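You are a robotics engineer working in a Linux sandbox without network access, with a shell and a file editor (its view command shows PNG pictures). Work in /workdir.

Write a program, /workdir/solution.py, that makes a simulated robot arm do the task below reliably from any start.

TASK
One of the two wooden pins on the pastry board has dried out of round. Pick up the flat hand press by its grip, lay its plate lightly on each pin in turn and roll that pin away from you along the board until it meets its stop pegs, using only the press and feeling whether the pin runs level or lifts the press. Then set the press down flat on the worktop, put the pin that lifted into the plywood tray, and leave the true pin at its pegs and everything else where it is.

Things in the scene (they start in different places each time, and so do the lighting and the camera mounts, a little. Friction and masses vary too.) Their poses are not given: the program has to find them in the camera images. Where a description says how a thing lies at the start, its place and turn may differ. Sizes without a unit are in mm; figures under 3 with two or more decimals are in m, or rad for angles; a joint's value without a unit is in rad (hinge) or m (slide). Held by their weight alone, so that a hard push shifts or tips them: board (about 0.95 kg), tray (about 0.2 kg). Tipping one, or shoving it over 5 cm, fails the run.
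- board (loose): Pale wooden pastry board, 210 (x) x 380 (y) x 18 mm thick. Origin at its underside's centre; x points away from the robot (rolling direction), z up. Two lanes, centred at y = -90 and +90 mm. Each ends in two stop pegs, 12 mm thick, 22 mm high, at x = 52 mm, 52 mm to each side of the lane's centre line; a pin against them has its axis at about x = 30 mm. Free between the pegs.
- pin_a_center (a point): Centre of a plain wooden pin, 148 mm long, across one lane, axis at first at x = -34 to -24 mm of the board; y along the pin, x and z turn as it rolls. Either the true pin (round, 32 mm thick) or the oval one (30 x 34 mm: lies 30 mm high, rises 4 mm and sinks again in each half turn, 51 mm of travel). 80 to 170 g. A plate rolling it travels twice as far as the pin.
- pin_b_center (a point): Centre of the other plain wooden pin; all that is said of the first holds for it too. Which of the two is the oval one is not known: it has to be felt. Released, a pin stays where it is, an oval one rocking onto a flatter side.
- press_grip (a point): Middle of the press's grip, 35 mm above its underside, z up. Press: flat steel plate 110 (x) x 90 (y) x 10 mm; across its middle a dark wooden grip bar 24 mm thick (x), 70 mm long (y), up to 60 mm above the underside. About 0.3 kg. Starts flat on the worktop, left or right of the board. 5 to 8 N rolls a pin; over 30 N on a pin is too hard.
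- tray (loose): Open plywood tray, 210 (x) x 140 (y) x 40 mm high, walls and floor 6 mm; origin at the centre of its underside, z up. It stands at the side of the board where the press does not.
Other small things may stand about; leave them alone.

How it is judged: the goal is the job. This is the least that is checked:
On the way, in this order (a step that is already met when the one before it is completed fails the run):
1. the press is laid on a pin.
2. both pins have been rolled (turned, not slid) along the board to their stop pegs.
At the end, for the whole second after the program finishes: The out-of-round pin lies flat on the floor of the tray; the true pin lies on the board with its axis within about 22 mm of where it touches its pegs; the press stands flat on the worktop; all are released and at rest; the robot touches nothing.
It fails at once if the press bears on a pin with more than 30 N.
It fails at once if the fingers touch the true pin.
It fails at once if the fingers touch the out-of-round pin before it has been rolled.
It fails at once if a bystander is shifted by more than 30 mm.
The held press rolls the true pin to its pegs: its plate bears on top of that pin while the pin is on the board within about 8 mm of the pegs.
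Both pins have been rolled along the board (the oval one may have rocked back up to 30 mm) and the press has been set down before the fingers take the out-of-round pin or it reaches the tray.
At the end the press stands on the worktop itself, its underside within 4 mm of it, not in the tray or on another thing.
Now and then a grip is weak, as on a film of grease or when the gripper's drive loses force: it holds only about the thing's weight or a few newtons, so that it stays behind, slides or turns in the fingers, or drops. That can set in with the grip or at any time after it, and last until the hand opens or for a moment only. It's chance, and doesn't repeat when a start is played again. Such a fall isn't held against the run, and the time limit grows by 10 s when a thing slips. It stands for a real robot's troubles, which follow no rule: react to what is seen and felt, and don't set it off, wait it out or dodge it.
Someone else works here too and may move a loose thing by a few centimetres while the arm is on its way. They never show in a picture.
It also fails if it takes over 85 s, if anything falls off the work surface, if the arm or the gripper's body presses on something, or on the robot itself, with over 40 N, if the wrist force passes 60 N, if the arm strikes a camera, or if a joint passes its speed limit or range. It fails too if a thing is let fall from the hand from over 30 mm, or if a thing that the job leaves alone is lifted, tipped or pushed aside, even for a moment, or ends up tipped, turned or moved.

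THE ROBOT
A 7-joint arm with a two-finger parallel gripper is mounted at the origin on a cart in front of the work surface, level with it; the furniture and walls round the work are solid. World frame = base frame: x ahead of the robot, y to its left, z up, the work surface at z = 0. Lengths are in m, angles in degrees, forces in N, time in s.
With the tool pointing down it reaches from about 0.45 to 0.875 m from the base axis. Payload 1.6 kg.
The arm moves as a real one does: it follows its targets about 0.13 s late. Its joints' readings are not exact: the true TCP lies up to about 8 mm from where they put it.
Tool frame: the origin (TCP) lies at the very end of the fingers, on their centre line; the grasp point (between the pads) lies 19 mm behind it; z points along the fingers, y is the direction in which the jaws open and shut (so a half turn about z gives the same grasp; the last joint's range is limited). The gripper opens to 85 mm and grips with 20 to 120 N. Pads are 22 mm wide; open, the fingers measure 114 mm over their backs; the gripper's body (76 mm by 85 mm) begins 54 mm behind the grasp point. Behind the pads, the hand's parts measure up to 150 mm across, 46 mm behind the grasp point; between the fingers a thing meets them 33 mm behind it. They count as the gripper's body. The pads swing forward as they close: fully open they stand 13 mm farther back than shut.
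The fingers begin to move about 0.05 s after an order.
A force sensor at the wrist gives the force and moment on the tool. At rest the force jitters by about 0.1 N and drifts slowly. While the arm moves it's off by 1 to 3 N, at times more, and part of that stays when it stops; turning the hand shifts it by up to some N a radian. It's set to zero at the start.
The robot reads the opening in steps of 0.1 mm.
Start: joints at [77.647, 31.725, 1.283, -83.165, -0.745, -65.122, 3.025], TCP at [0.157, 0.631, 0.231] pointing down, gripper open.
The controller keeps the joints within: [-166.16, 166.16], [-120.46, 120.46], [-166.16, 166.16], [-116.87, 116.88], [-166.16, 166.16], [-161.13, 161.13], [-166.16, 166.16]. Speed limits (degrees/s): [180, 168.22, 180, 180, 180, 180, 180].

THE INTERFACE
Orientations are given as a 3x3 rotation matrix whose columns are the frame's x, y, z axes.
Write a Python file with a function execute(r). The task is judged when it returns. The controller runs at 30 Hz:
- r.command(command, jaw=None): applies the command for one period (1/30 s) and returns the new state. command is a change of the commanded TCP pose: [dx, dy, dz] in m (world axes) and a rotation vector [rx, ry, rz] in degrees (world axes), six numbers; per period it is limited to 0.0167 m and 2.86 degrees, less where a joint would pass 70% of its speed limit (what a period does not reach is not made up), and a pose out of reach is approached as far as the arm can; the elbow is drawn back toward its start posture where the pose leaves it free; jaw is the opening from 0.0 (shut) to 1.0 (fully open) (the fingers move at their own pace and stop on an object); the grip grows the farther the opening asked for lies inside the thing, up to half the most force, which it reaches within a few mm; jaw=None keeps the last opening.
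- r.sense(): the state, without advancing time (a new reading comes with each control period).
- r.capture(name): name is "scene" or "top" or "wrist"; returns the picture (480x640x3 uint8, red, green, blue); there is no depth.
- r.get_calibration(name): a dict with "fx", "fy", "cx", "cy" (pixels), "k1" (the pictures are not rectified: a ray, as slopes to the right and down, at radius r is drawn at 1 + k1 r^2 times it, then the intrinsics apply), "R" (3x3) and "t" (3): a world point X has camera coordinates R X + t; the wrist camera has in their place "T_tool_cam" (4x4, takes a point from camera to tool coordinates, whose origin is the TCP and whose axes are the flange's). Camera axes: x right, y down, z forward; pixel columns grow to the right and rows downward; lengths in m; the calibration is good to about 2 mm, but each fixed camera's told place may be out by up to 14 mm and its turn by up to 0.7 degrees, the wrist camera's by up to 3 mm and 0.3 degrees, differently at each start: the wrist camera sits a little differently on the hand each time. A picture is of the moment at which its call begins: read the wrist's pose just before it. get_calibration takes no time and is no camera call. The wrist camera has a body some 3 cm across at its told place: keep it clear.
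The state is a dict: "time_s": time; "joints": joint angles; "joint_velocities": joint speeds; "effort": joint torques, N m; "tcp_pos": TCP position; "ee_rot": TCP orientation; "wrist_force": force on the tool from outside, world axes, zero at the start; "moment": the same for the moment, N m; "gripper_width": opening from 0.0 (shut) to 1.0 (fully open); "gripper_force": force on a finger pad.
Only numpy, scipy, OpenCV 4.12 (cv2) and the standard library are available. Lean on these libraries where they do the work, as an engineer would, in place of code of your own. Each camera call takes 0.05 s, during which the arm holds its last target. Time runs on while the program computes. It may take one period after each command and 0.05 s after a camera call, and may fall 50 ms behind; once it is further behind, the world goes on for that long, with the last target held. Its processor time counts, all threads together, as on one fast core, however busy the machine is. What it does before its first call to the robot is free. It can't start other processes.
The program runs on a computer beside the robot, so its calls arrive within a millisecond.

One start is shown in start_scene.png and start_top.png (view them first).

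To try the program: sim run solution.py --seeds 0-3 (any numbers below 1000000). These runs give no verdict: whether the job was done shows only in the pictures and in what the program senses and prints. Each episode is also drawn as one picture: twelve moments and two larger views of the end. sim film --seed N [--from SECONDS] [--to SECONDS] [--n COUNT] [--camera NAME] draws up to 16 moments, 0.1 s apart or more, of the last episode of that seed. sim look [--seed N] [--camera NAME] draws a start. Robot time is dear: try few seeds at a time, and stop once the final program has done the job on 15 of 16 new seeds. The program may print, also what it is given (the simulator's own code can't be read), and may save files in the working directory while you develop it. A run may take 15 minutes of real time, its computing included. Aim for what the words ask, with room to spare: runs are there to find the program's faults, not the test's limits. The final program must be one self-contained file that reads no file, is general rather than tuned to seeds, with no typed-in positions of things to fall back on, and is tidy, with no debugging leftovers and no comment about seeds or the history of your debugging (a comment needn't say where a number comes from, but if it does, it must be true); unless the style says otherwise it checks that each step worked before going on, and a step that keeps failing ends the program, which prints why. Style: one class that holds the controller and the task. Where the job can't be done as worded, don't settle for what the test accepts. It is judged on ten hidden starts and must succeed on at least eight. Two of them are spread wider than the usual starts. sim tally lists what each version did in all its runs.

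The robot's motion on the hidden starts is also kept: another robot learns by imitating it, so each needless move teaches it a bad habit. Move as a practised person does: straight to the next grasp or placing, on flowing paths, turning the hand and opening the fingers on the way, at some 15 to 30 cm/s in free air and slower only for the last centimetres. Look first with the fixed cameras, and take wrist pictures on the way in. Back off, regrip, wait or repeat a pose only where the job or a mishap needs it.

```bash
cd /workdir; ls -la; sim --help; nproc; python3 -c "import cv2,scipy,numpy;print(cv2.__version__,scipy.__version__,numpy.__version__)"
```

View /workdir/start_scene.png

View /workdir/start_top.png

```text
total 960
drwxr-xr-x  3 agent agent   4096 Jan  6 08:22 .
drwxr-xr-x 23 root  root    4096 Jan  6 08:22 ..
drwxr-xr-x  2 agent agent   4096 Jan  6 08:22 pics
-rw-r--r--  1 agent agent 486879 Jan  1  1970 start_scene.png
-rw-r--r--  1 agent agent 480059 Jan  1  1970 start_top.png
usage: sim [-h] {run,look,film,tally} ...

positional arguments:
  {run,look,film,tally}

options:
  -h, --help            show this help message and exit
4
4.12.0 1.16.1 2.3.5
```

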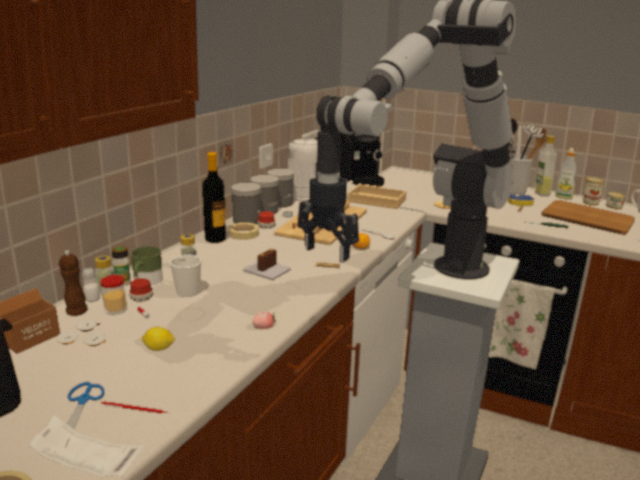

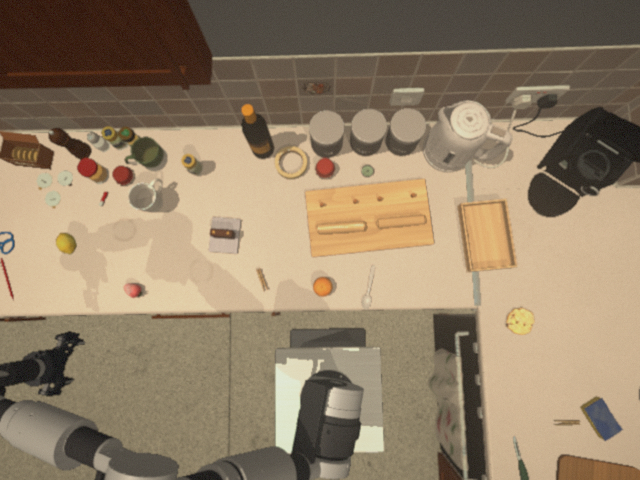

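```bash
cd /workdir; ls pics; for c in run look film tally; do sim $c --help; done; sim tally
```

```bash
cd /workdir; for s in 0 1 2 3; do sim look --seed $s --camera top; done; ls pics
```

```text
usage: sim run [-h] [--seeds SEEDS] [--film] program

positional arguments:
  program

options:
  -h, --help     show this help message and exit
  --seeds SEEDS
  --film
usage: sim look [-h] [--seed SEED] [--camera CAMERA]

options:
  -h, --help       show this help message and exit
  --seed SEED
  --camera CAMERA
usage: sim film [-h] [--seed SEED] [--from START] [--to STOP] [--n N]
                [--camera CAMERA]

options:
  -h, --help       show this help message and exit
  --seed SEED
  --from START
  --to STOP
  --n N
  --camera CAMERA
usage: sim tally [-h] [program]

positional arguments:
  program

options:
  -h, --help  show this help message and exit
no runs yet
```

```text
picture: /workdir/pics/look_1.png
picture: /workdir/pics/look_2.png
picture: /workdir/pics/look_3.png
picture: /workdir/pics/look_4.png
look_1.png
look_2.png
look_3.png
look_4.png
```

View /workdir/pics/look_1.png

View /workdir/pics/look_2.png

View /workdir/pics/look_3.png

View /workdir/pics/look_4.png

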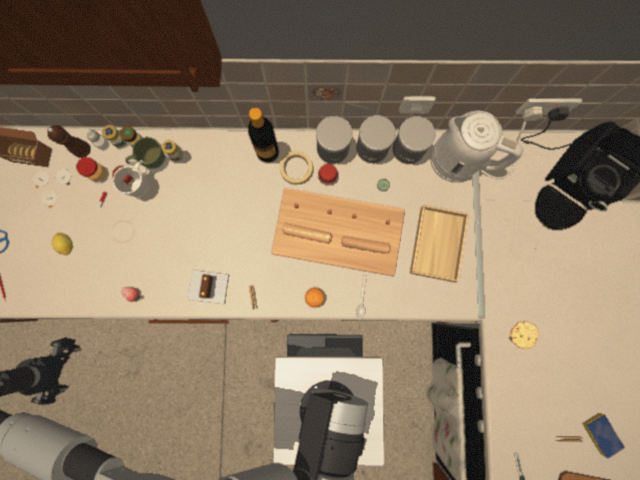

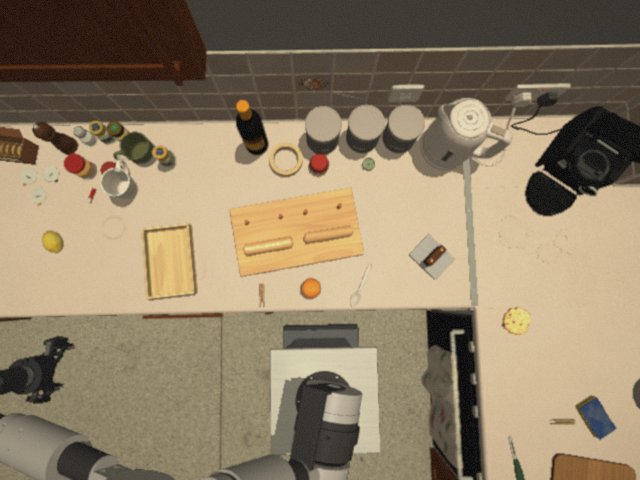

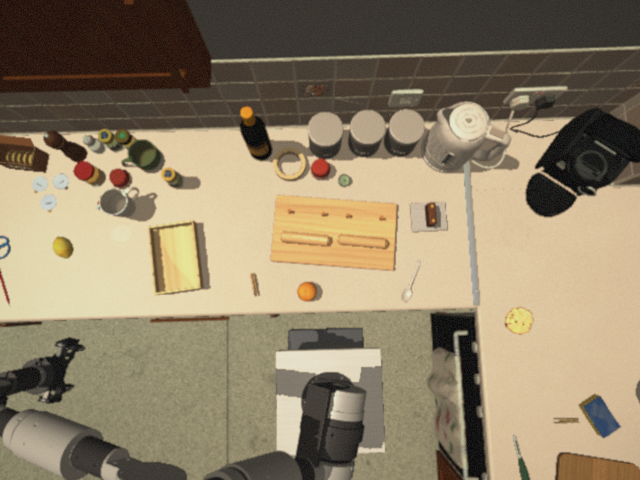

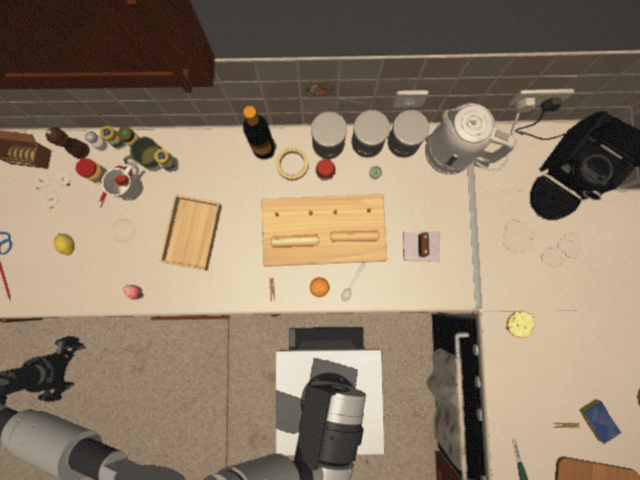

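```bash
cd /workdir; mkdir -p data; cat > probe0.py <<'E'
import numpy as np, cv2, pickle, time
def execute(r):
    np.set_printoptions(precision=4, suppress=True)
    s=r.sense(); print(s)
    d={}
    for n in ('scene','top','wrist'):
        c=r.get_calibration(n); print(n,c)
        d[n]=(r.capture(n),c)
    d['s']=s
    pickle.dump(d,open('data/p0_%d.pkl'%int(d['top'][0].sum()%100000),'wb'))
E
sim run probe0.py --seeds 0-1; ls data pics; sim look --seed 0 --camera wrist
```

```text
seed 0: ran (1.45 s)
  peaks (forces smoothed over 0.04 s; joint_speed as a share of its limit): {'wrist_N': 0.02, 'joint_speed': 0.0}
  printed:
    {'time_s': 0.0, 'joints': array([ 77.647 ,  31.7635,   1.2874, -83.2237,  -0.7405, -65.1211,
             3.0256]), 'joint_velocities': array([-0.0622, -0.0261, -0.0488,  0.0174,  0.0182,  0.0741,  0.0268]), 'effort': array([ -0.0232, -41.3175,  -1.6038,  12.6276,  -0.5263,  -0.022 ,
             0.0224]), 'tcp_pos': array([0.1567, 0.6303, 0.2304]), 'ee_rot': array([[ 0.2413,  0.9705, -0.0004],
           [ 0.9705, -0.2413, -0.0017],
           [-0.0017, -0.    , -1.    ]]), 'wrist_force': array([0., 0., 0.]), 'moment': array([-0.003 , -0.0019, -0.0044]), 'gripper_force': 0.0, 'gripper_width': 0.9998360655737705}
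    scene {'fx': 568.9822226699604, 'fy': 568.9822226699604, 'cx': 317.6749988413274, 'cy': 228.46873530168304, 'k1': -0.1623419660167577, 'R': array([[-0.899 , -0.4372, -0.0229],
           [-0.1315,  0.3196, -0.9384],
           [ 0.4176, -0.8407, -0.3448]]), 't': array([0.4074, 0.0966, 1.6988])}
    top {'fx': 457.1339308612962, 'fy': 457.1339308612962, 'cx': 318.39536730491284, 'cy': 240.11077870267653, 'k1': 0.014730065229108226, 'R': array([[-0.0031, -1.    ,  0.0014],
           [-0.9901,  0.0028, -0.1401],
           [ 0.1401, -0.0018, -0.9901]]), 't': array([0.0338, 0.5034, 1.3415])}
    wrist {'fx': 452.00855279610516, 'fy': 452.00855279610516, 'cx': 316.8693253699287, 'cy': 233.3393101181736, 'k1': 0.0071283858455814175, 'T_tool_cam': array([[ 0.0003, -0.9578, -0.2874,  0.0725],
           [ 1.    , -0.0001,  0.0013, -0.021 ],
           [-0.0013, -0.2874,  0.9578, -0.1412],
           [ 0.    ,  0.    ,  0.    ,  1.    ]])}
seed 1: ran (1.45 s)
  peaks (forces smoothed over 0.04 s; joint_speed as a share of its limit): {'wrist_N': 0.02, 'joint_speed': 0.0}
  printed:
    {'time_s': 0.0, 'joints': array([ 77.6473,  31.7638,   1.2871, -83.224 ,  -0.7404, -65.1204,
             3.0251]), 'joint_velocities': array([-0.0527, -0.0018,  0.0759,  0.0739,  0.0264,  0.0245,  0.0456]), 'effort': array([ -0.02  , -41.2932,  -1.5921,  12.6565,  -0.5046,  -0.0127,
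             0.022 ]), 'tcp_pos': array([0.1567, 0.6303, 0.2304]), 'ee_rot': array([[ 0.2413,  0.9705, -0.0004],
           [ 0.9705, -0.2413, -0.0017],
           [-0.0017, -0.    , -1.    ]]), 'wrist_force': array([0., 0., 0.]), 'moment': array([ 0.0044, -0.01  ,  0.003 ]), 'gripper_force': 0.0, 'gripper_width': 0.9998360655737705}
    scene {'fx': 568.9822226699604, 'fy': 568.9822226699604, 'cx': 317.6749988413274, 'cy': 228.46873530168304, 'k1': -0.1623419660167577, 'R': array([[-0.8851, -0.4654, -0.007 ],
           [-0.1543,  0.3076, -0.9389],
           [ 0.4392, -0.8299, -0.3441]]), 't': array([0.4725, 0.1002, 1.6954])}
    top {'fx': 457.1339308612962, 'fy': 457.1339308612962, 'cx': 318.39536730491284, 'cy': 240.11077870267653, 'k1': 0.014730065229108226, 'R': array([[-0.0189, -0.9998, -0.0012],
           [-0.9929,  0.0189, -0.1172],
           [ 0.1172, -0.001 , -0.9931]]), 't': array([0.0344, 0.4605, 1.3432])}
    wrist {'fx': 452.00855279610516, 'fy': 452.00855279610516, 'cx': 316.8693253699287, 'cy': 233.3393101181736, 'k1': 0.0071283858455814175, 'T_tool_cam': array([[ 0.0003, -0.9578, -0.2874,  0.0725],
           [ 1.    , -0.0001,  0.0013, -0.021 ],
           [-0.0013, -0.2874,  0.9578, -0.1412],
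           [ 0.    ,  0.    ,  0.    ,  1.    ]])}
2 run
data:
p0_70669.pkl
p0_76604.pkl

pics:
look_1.png
look_2.png
look_3.png
look_4.png
picture: /workdir/pics/look_5.png
```

View /workdir/pics/look_5.png

```bash
cd /workdir; sim look --seed 0 --camera scene; for s in 4 5 6 7 8 9 10 11 12 13 14 15; do sim look --seed $s --camera top; done; python3 -c "
import cv2,numpy as np
ims=[cv2.imread('pics/look_%d.png'%i)[90:330,110:560] for i in range(7,19)]
cv2.imwrite('m.png',np.vstack([np.hstack(ims[i:i+3]) for i in range(0,12,3)]))"
```

View /workdir/m.png

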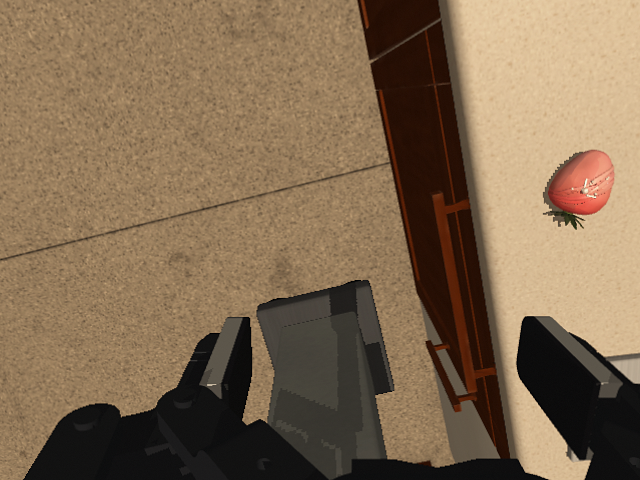

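```text
picture: /workdir/pics/look_6.png
picture: /workdir/pics/look_7.png
picture: /workdir/pics/look_8.png
picture: /workdir/pics/look_9.png
picture: /workdir/pics/look_10.png
picture: /workdir/pics/look_11.png
picture: /workdir/pics/look_12.png
picture: /workdir/pics/look_13.png
picture: /workdir/pics/look_14.png
picture: /workdir/pics/look_15.png
picture: /workdir/pics/look_16.png
picture: /workdir/pics/look_17.png
picture: /workdir/pics/look_18.png
```

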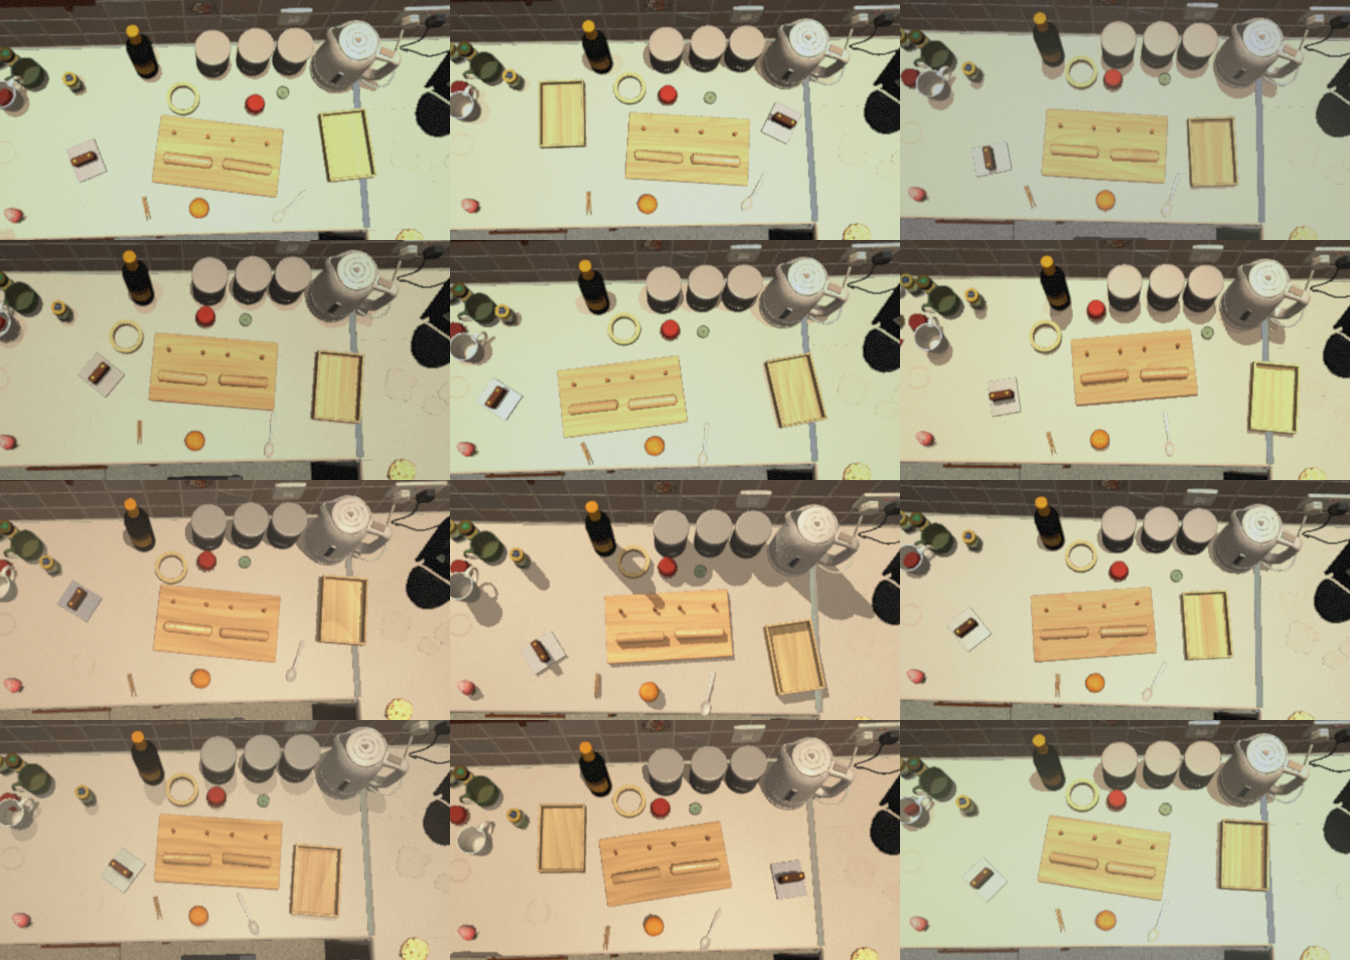

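```bash
cd /workdir; mkdir -p tops; for i in 1 2 3 4; do cp pics/look_$i.png tops/$((i-1)).png; done; for i in $(seq 7 18); do cp pics/look_$i.png tops/$((i-3)).png; done; time (for s in $(seq 16 47); do f=$(sim look --seed $s --camera top | sed 's/picture: //'); cp $f tops/$s.png; done); python3 -c "
import cv2,numpy as np
for k,a in enumerate((16,32)):
  ims=[cv2.imread('tops/%d.png'%i)[90:330,110:560] for i in range(a,a+16)]
  cv2.imwrite('m%d.png'%k,np.vstack([np.hstack(ims[i:i+4]) for i in range(0,16,4)]))"
```

View /workdir/m0.png

View /workdir/m1.png

```text

real	3m9.604s
user	0m1.448s
sys	0m0.544s
```

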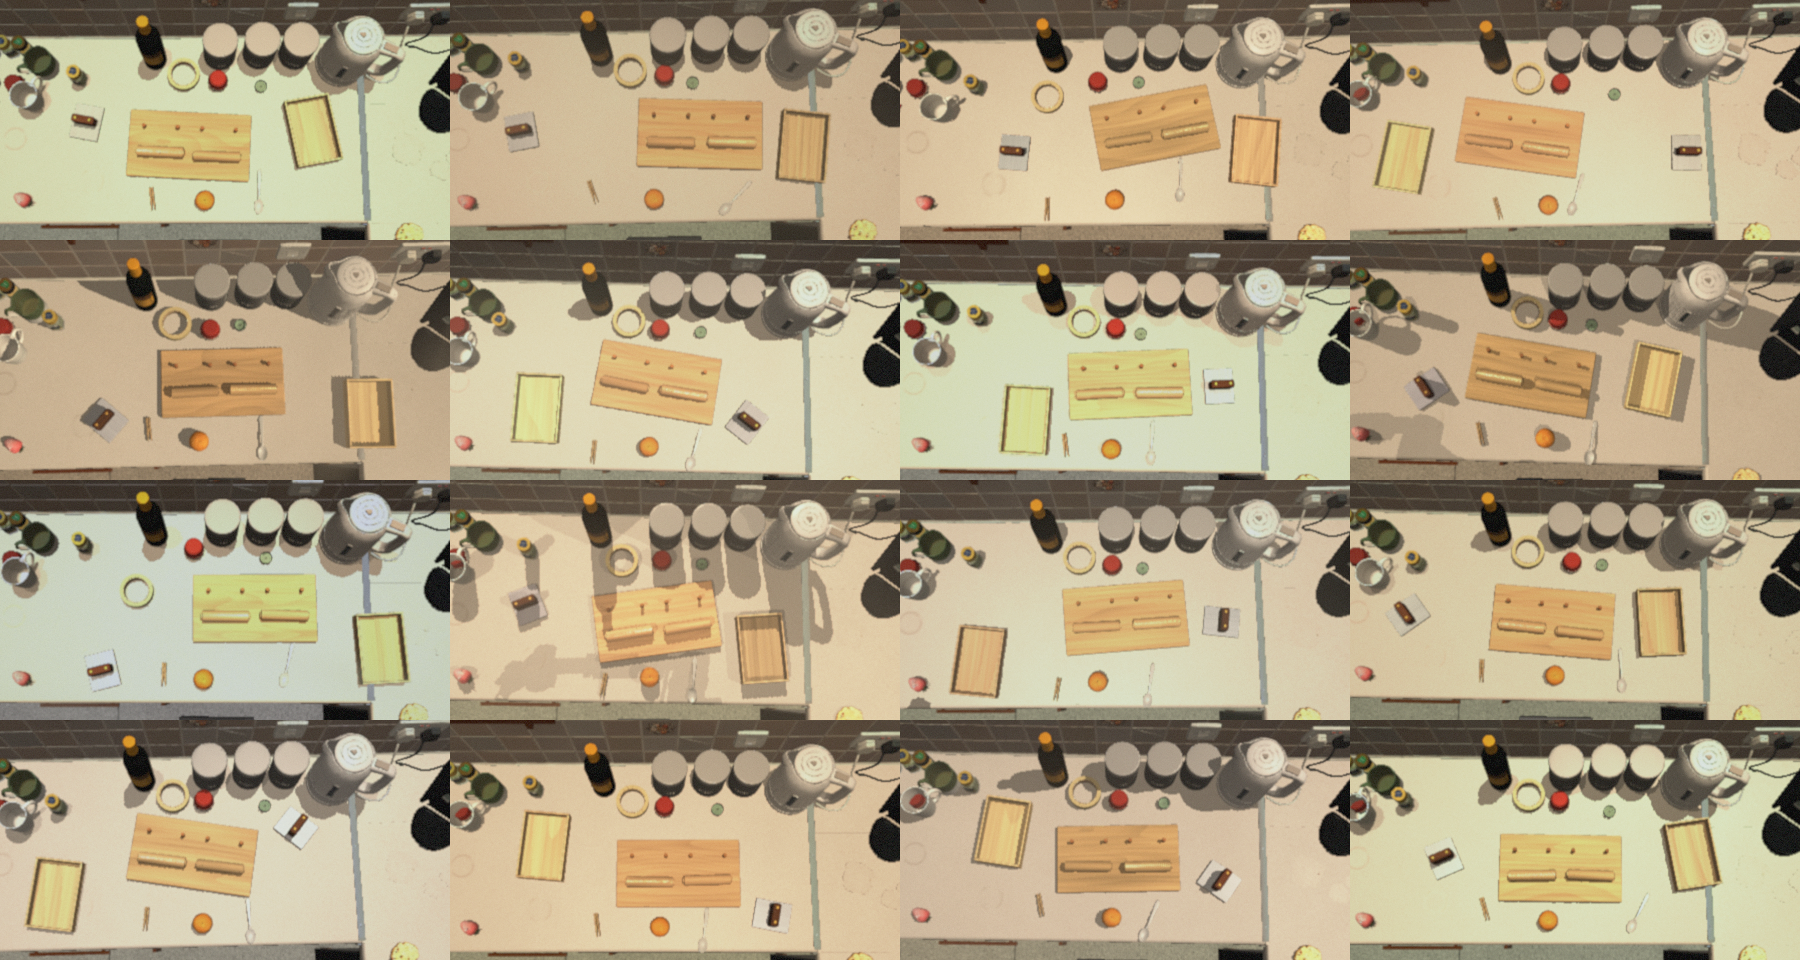

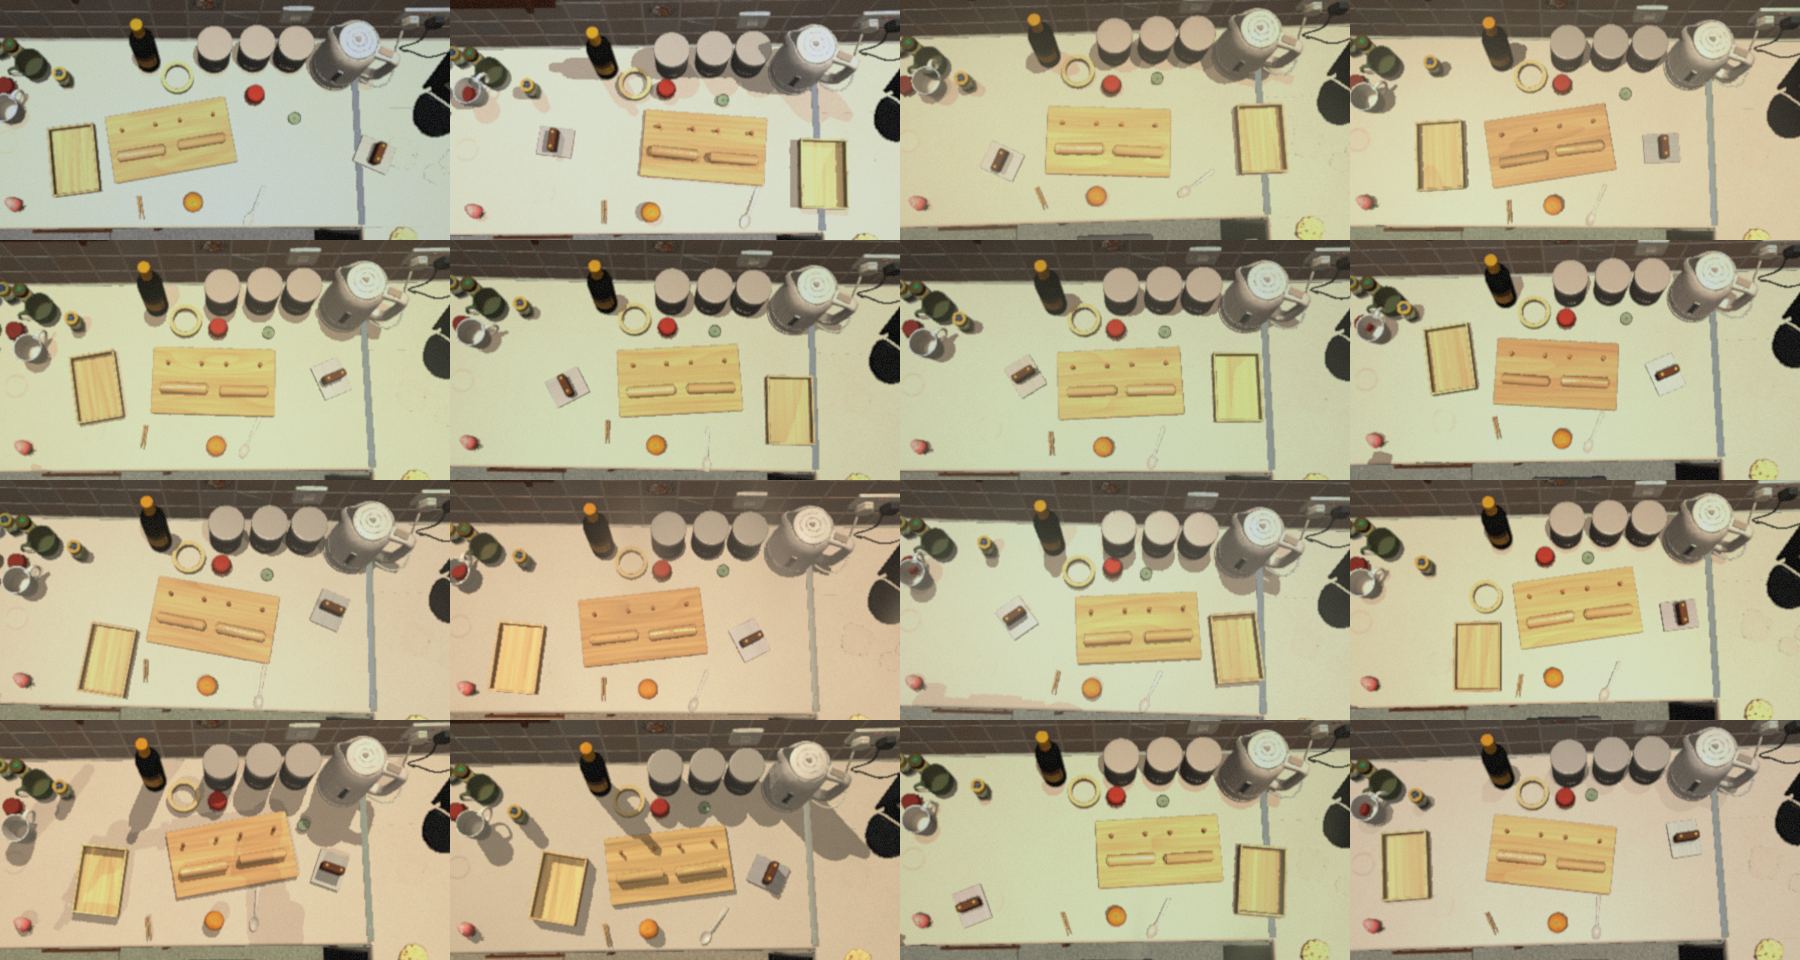

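```bash
cd /workdir; cat > t1.py <<'E'
import cv2,numpy as np
out=[]
for i in (20,23,25,44,45,33,24,41):
    im=cv2.imread('tops/%d.png'%i)[90:330,110:560]
    f=im[...,::-1].astype(np.float32)+4
    L=np.log(f)
    w=(L[...,0]+L[...,1])/2-L[...,2]; w-=np.median(w[80:220])
    rg=L[...,0]-L[...,1]; rg-=np.median(rg[80:220])
    g=lambda a,lo,hi:cv2.cvtColor(np.clip((a-lo)/(hi-lo)*255,0,255).astype(np.uint8),cv2.COLOR_GRAY2BGR)
    out.append(np.hstack([g(w,-.2,.8),g(rg,-.2,.6)]))
cv2.imwrite('m.png',np.vstack([np.hstack(out[i:i+2]) for i in range(0,8,2)]))
E
python3 t1.py
```

View /workdir/m.png

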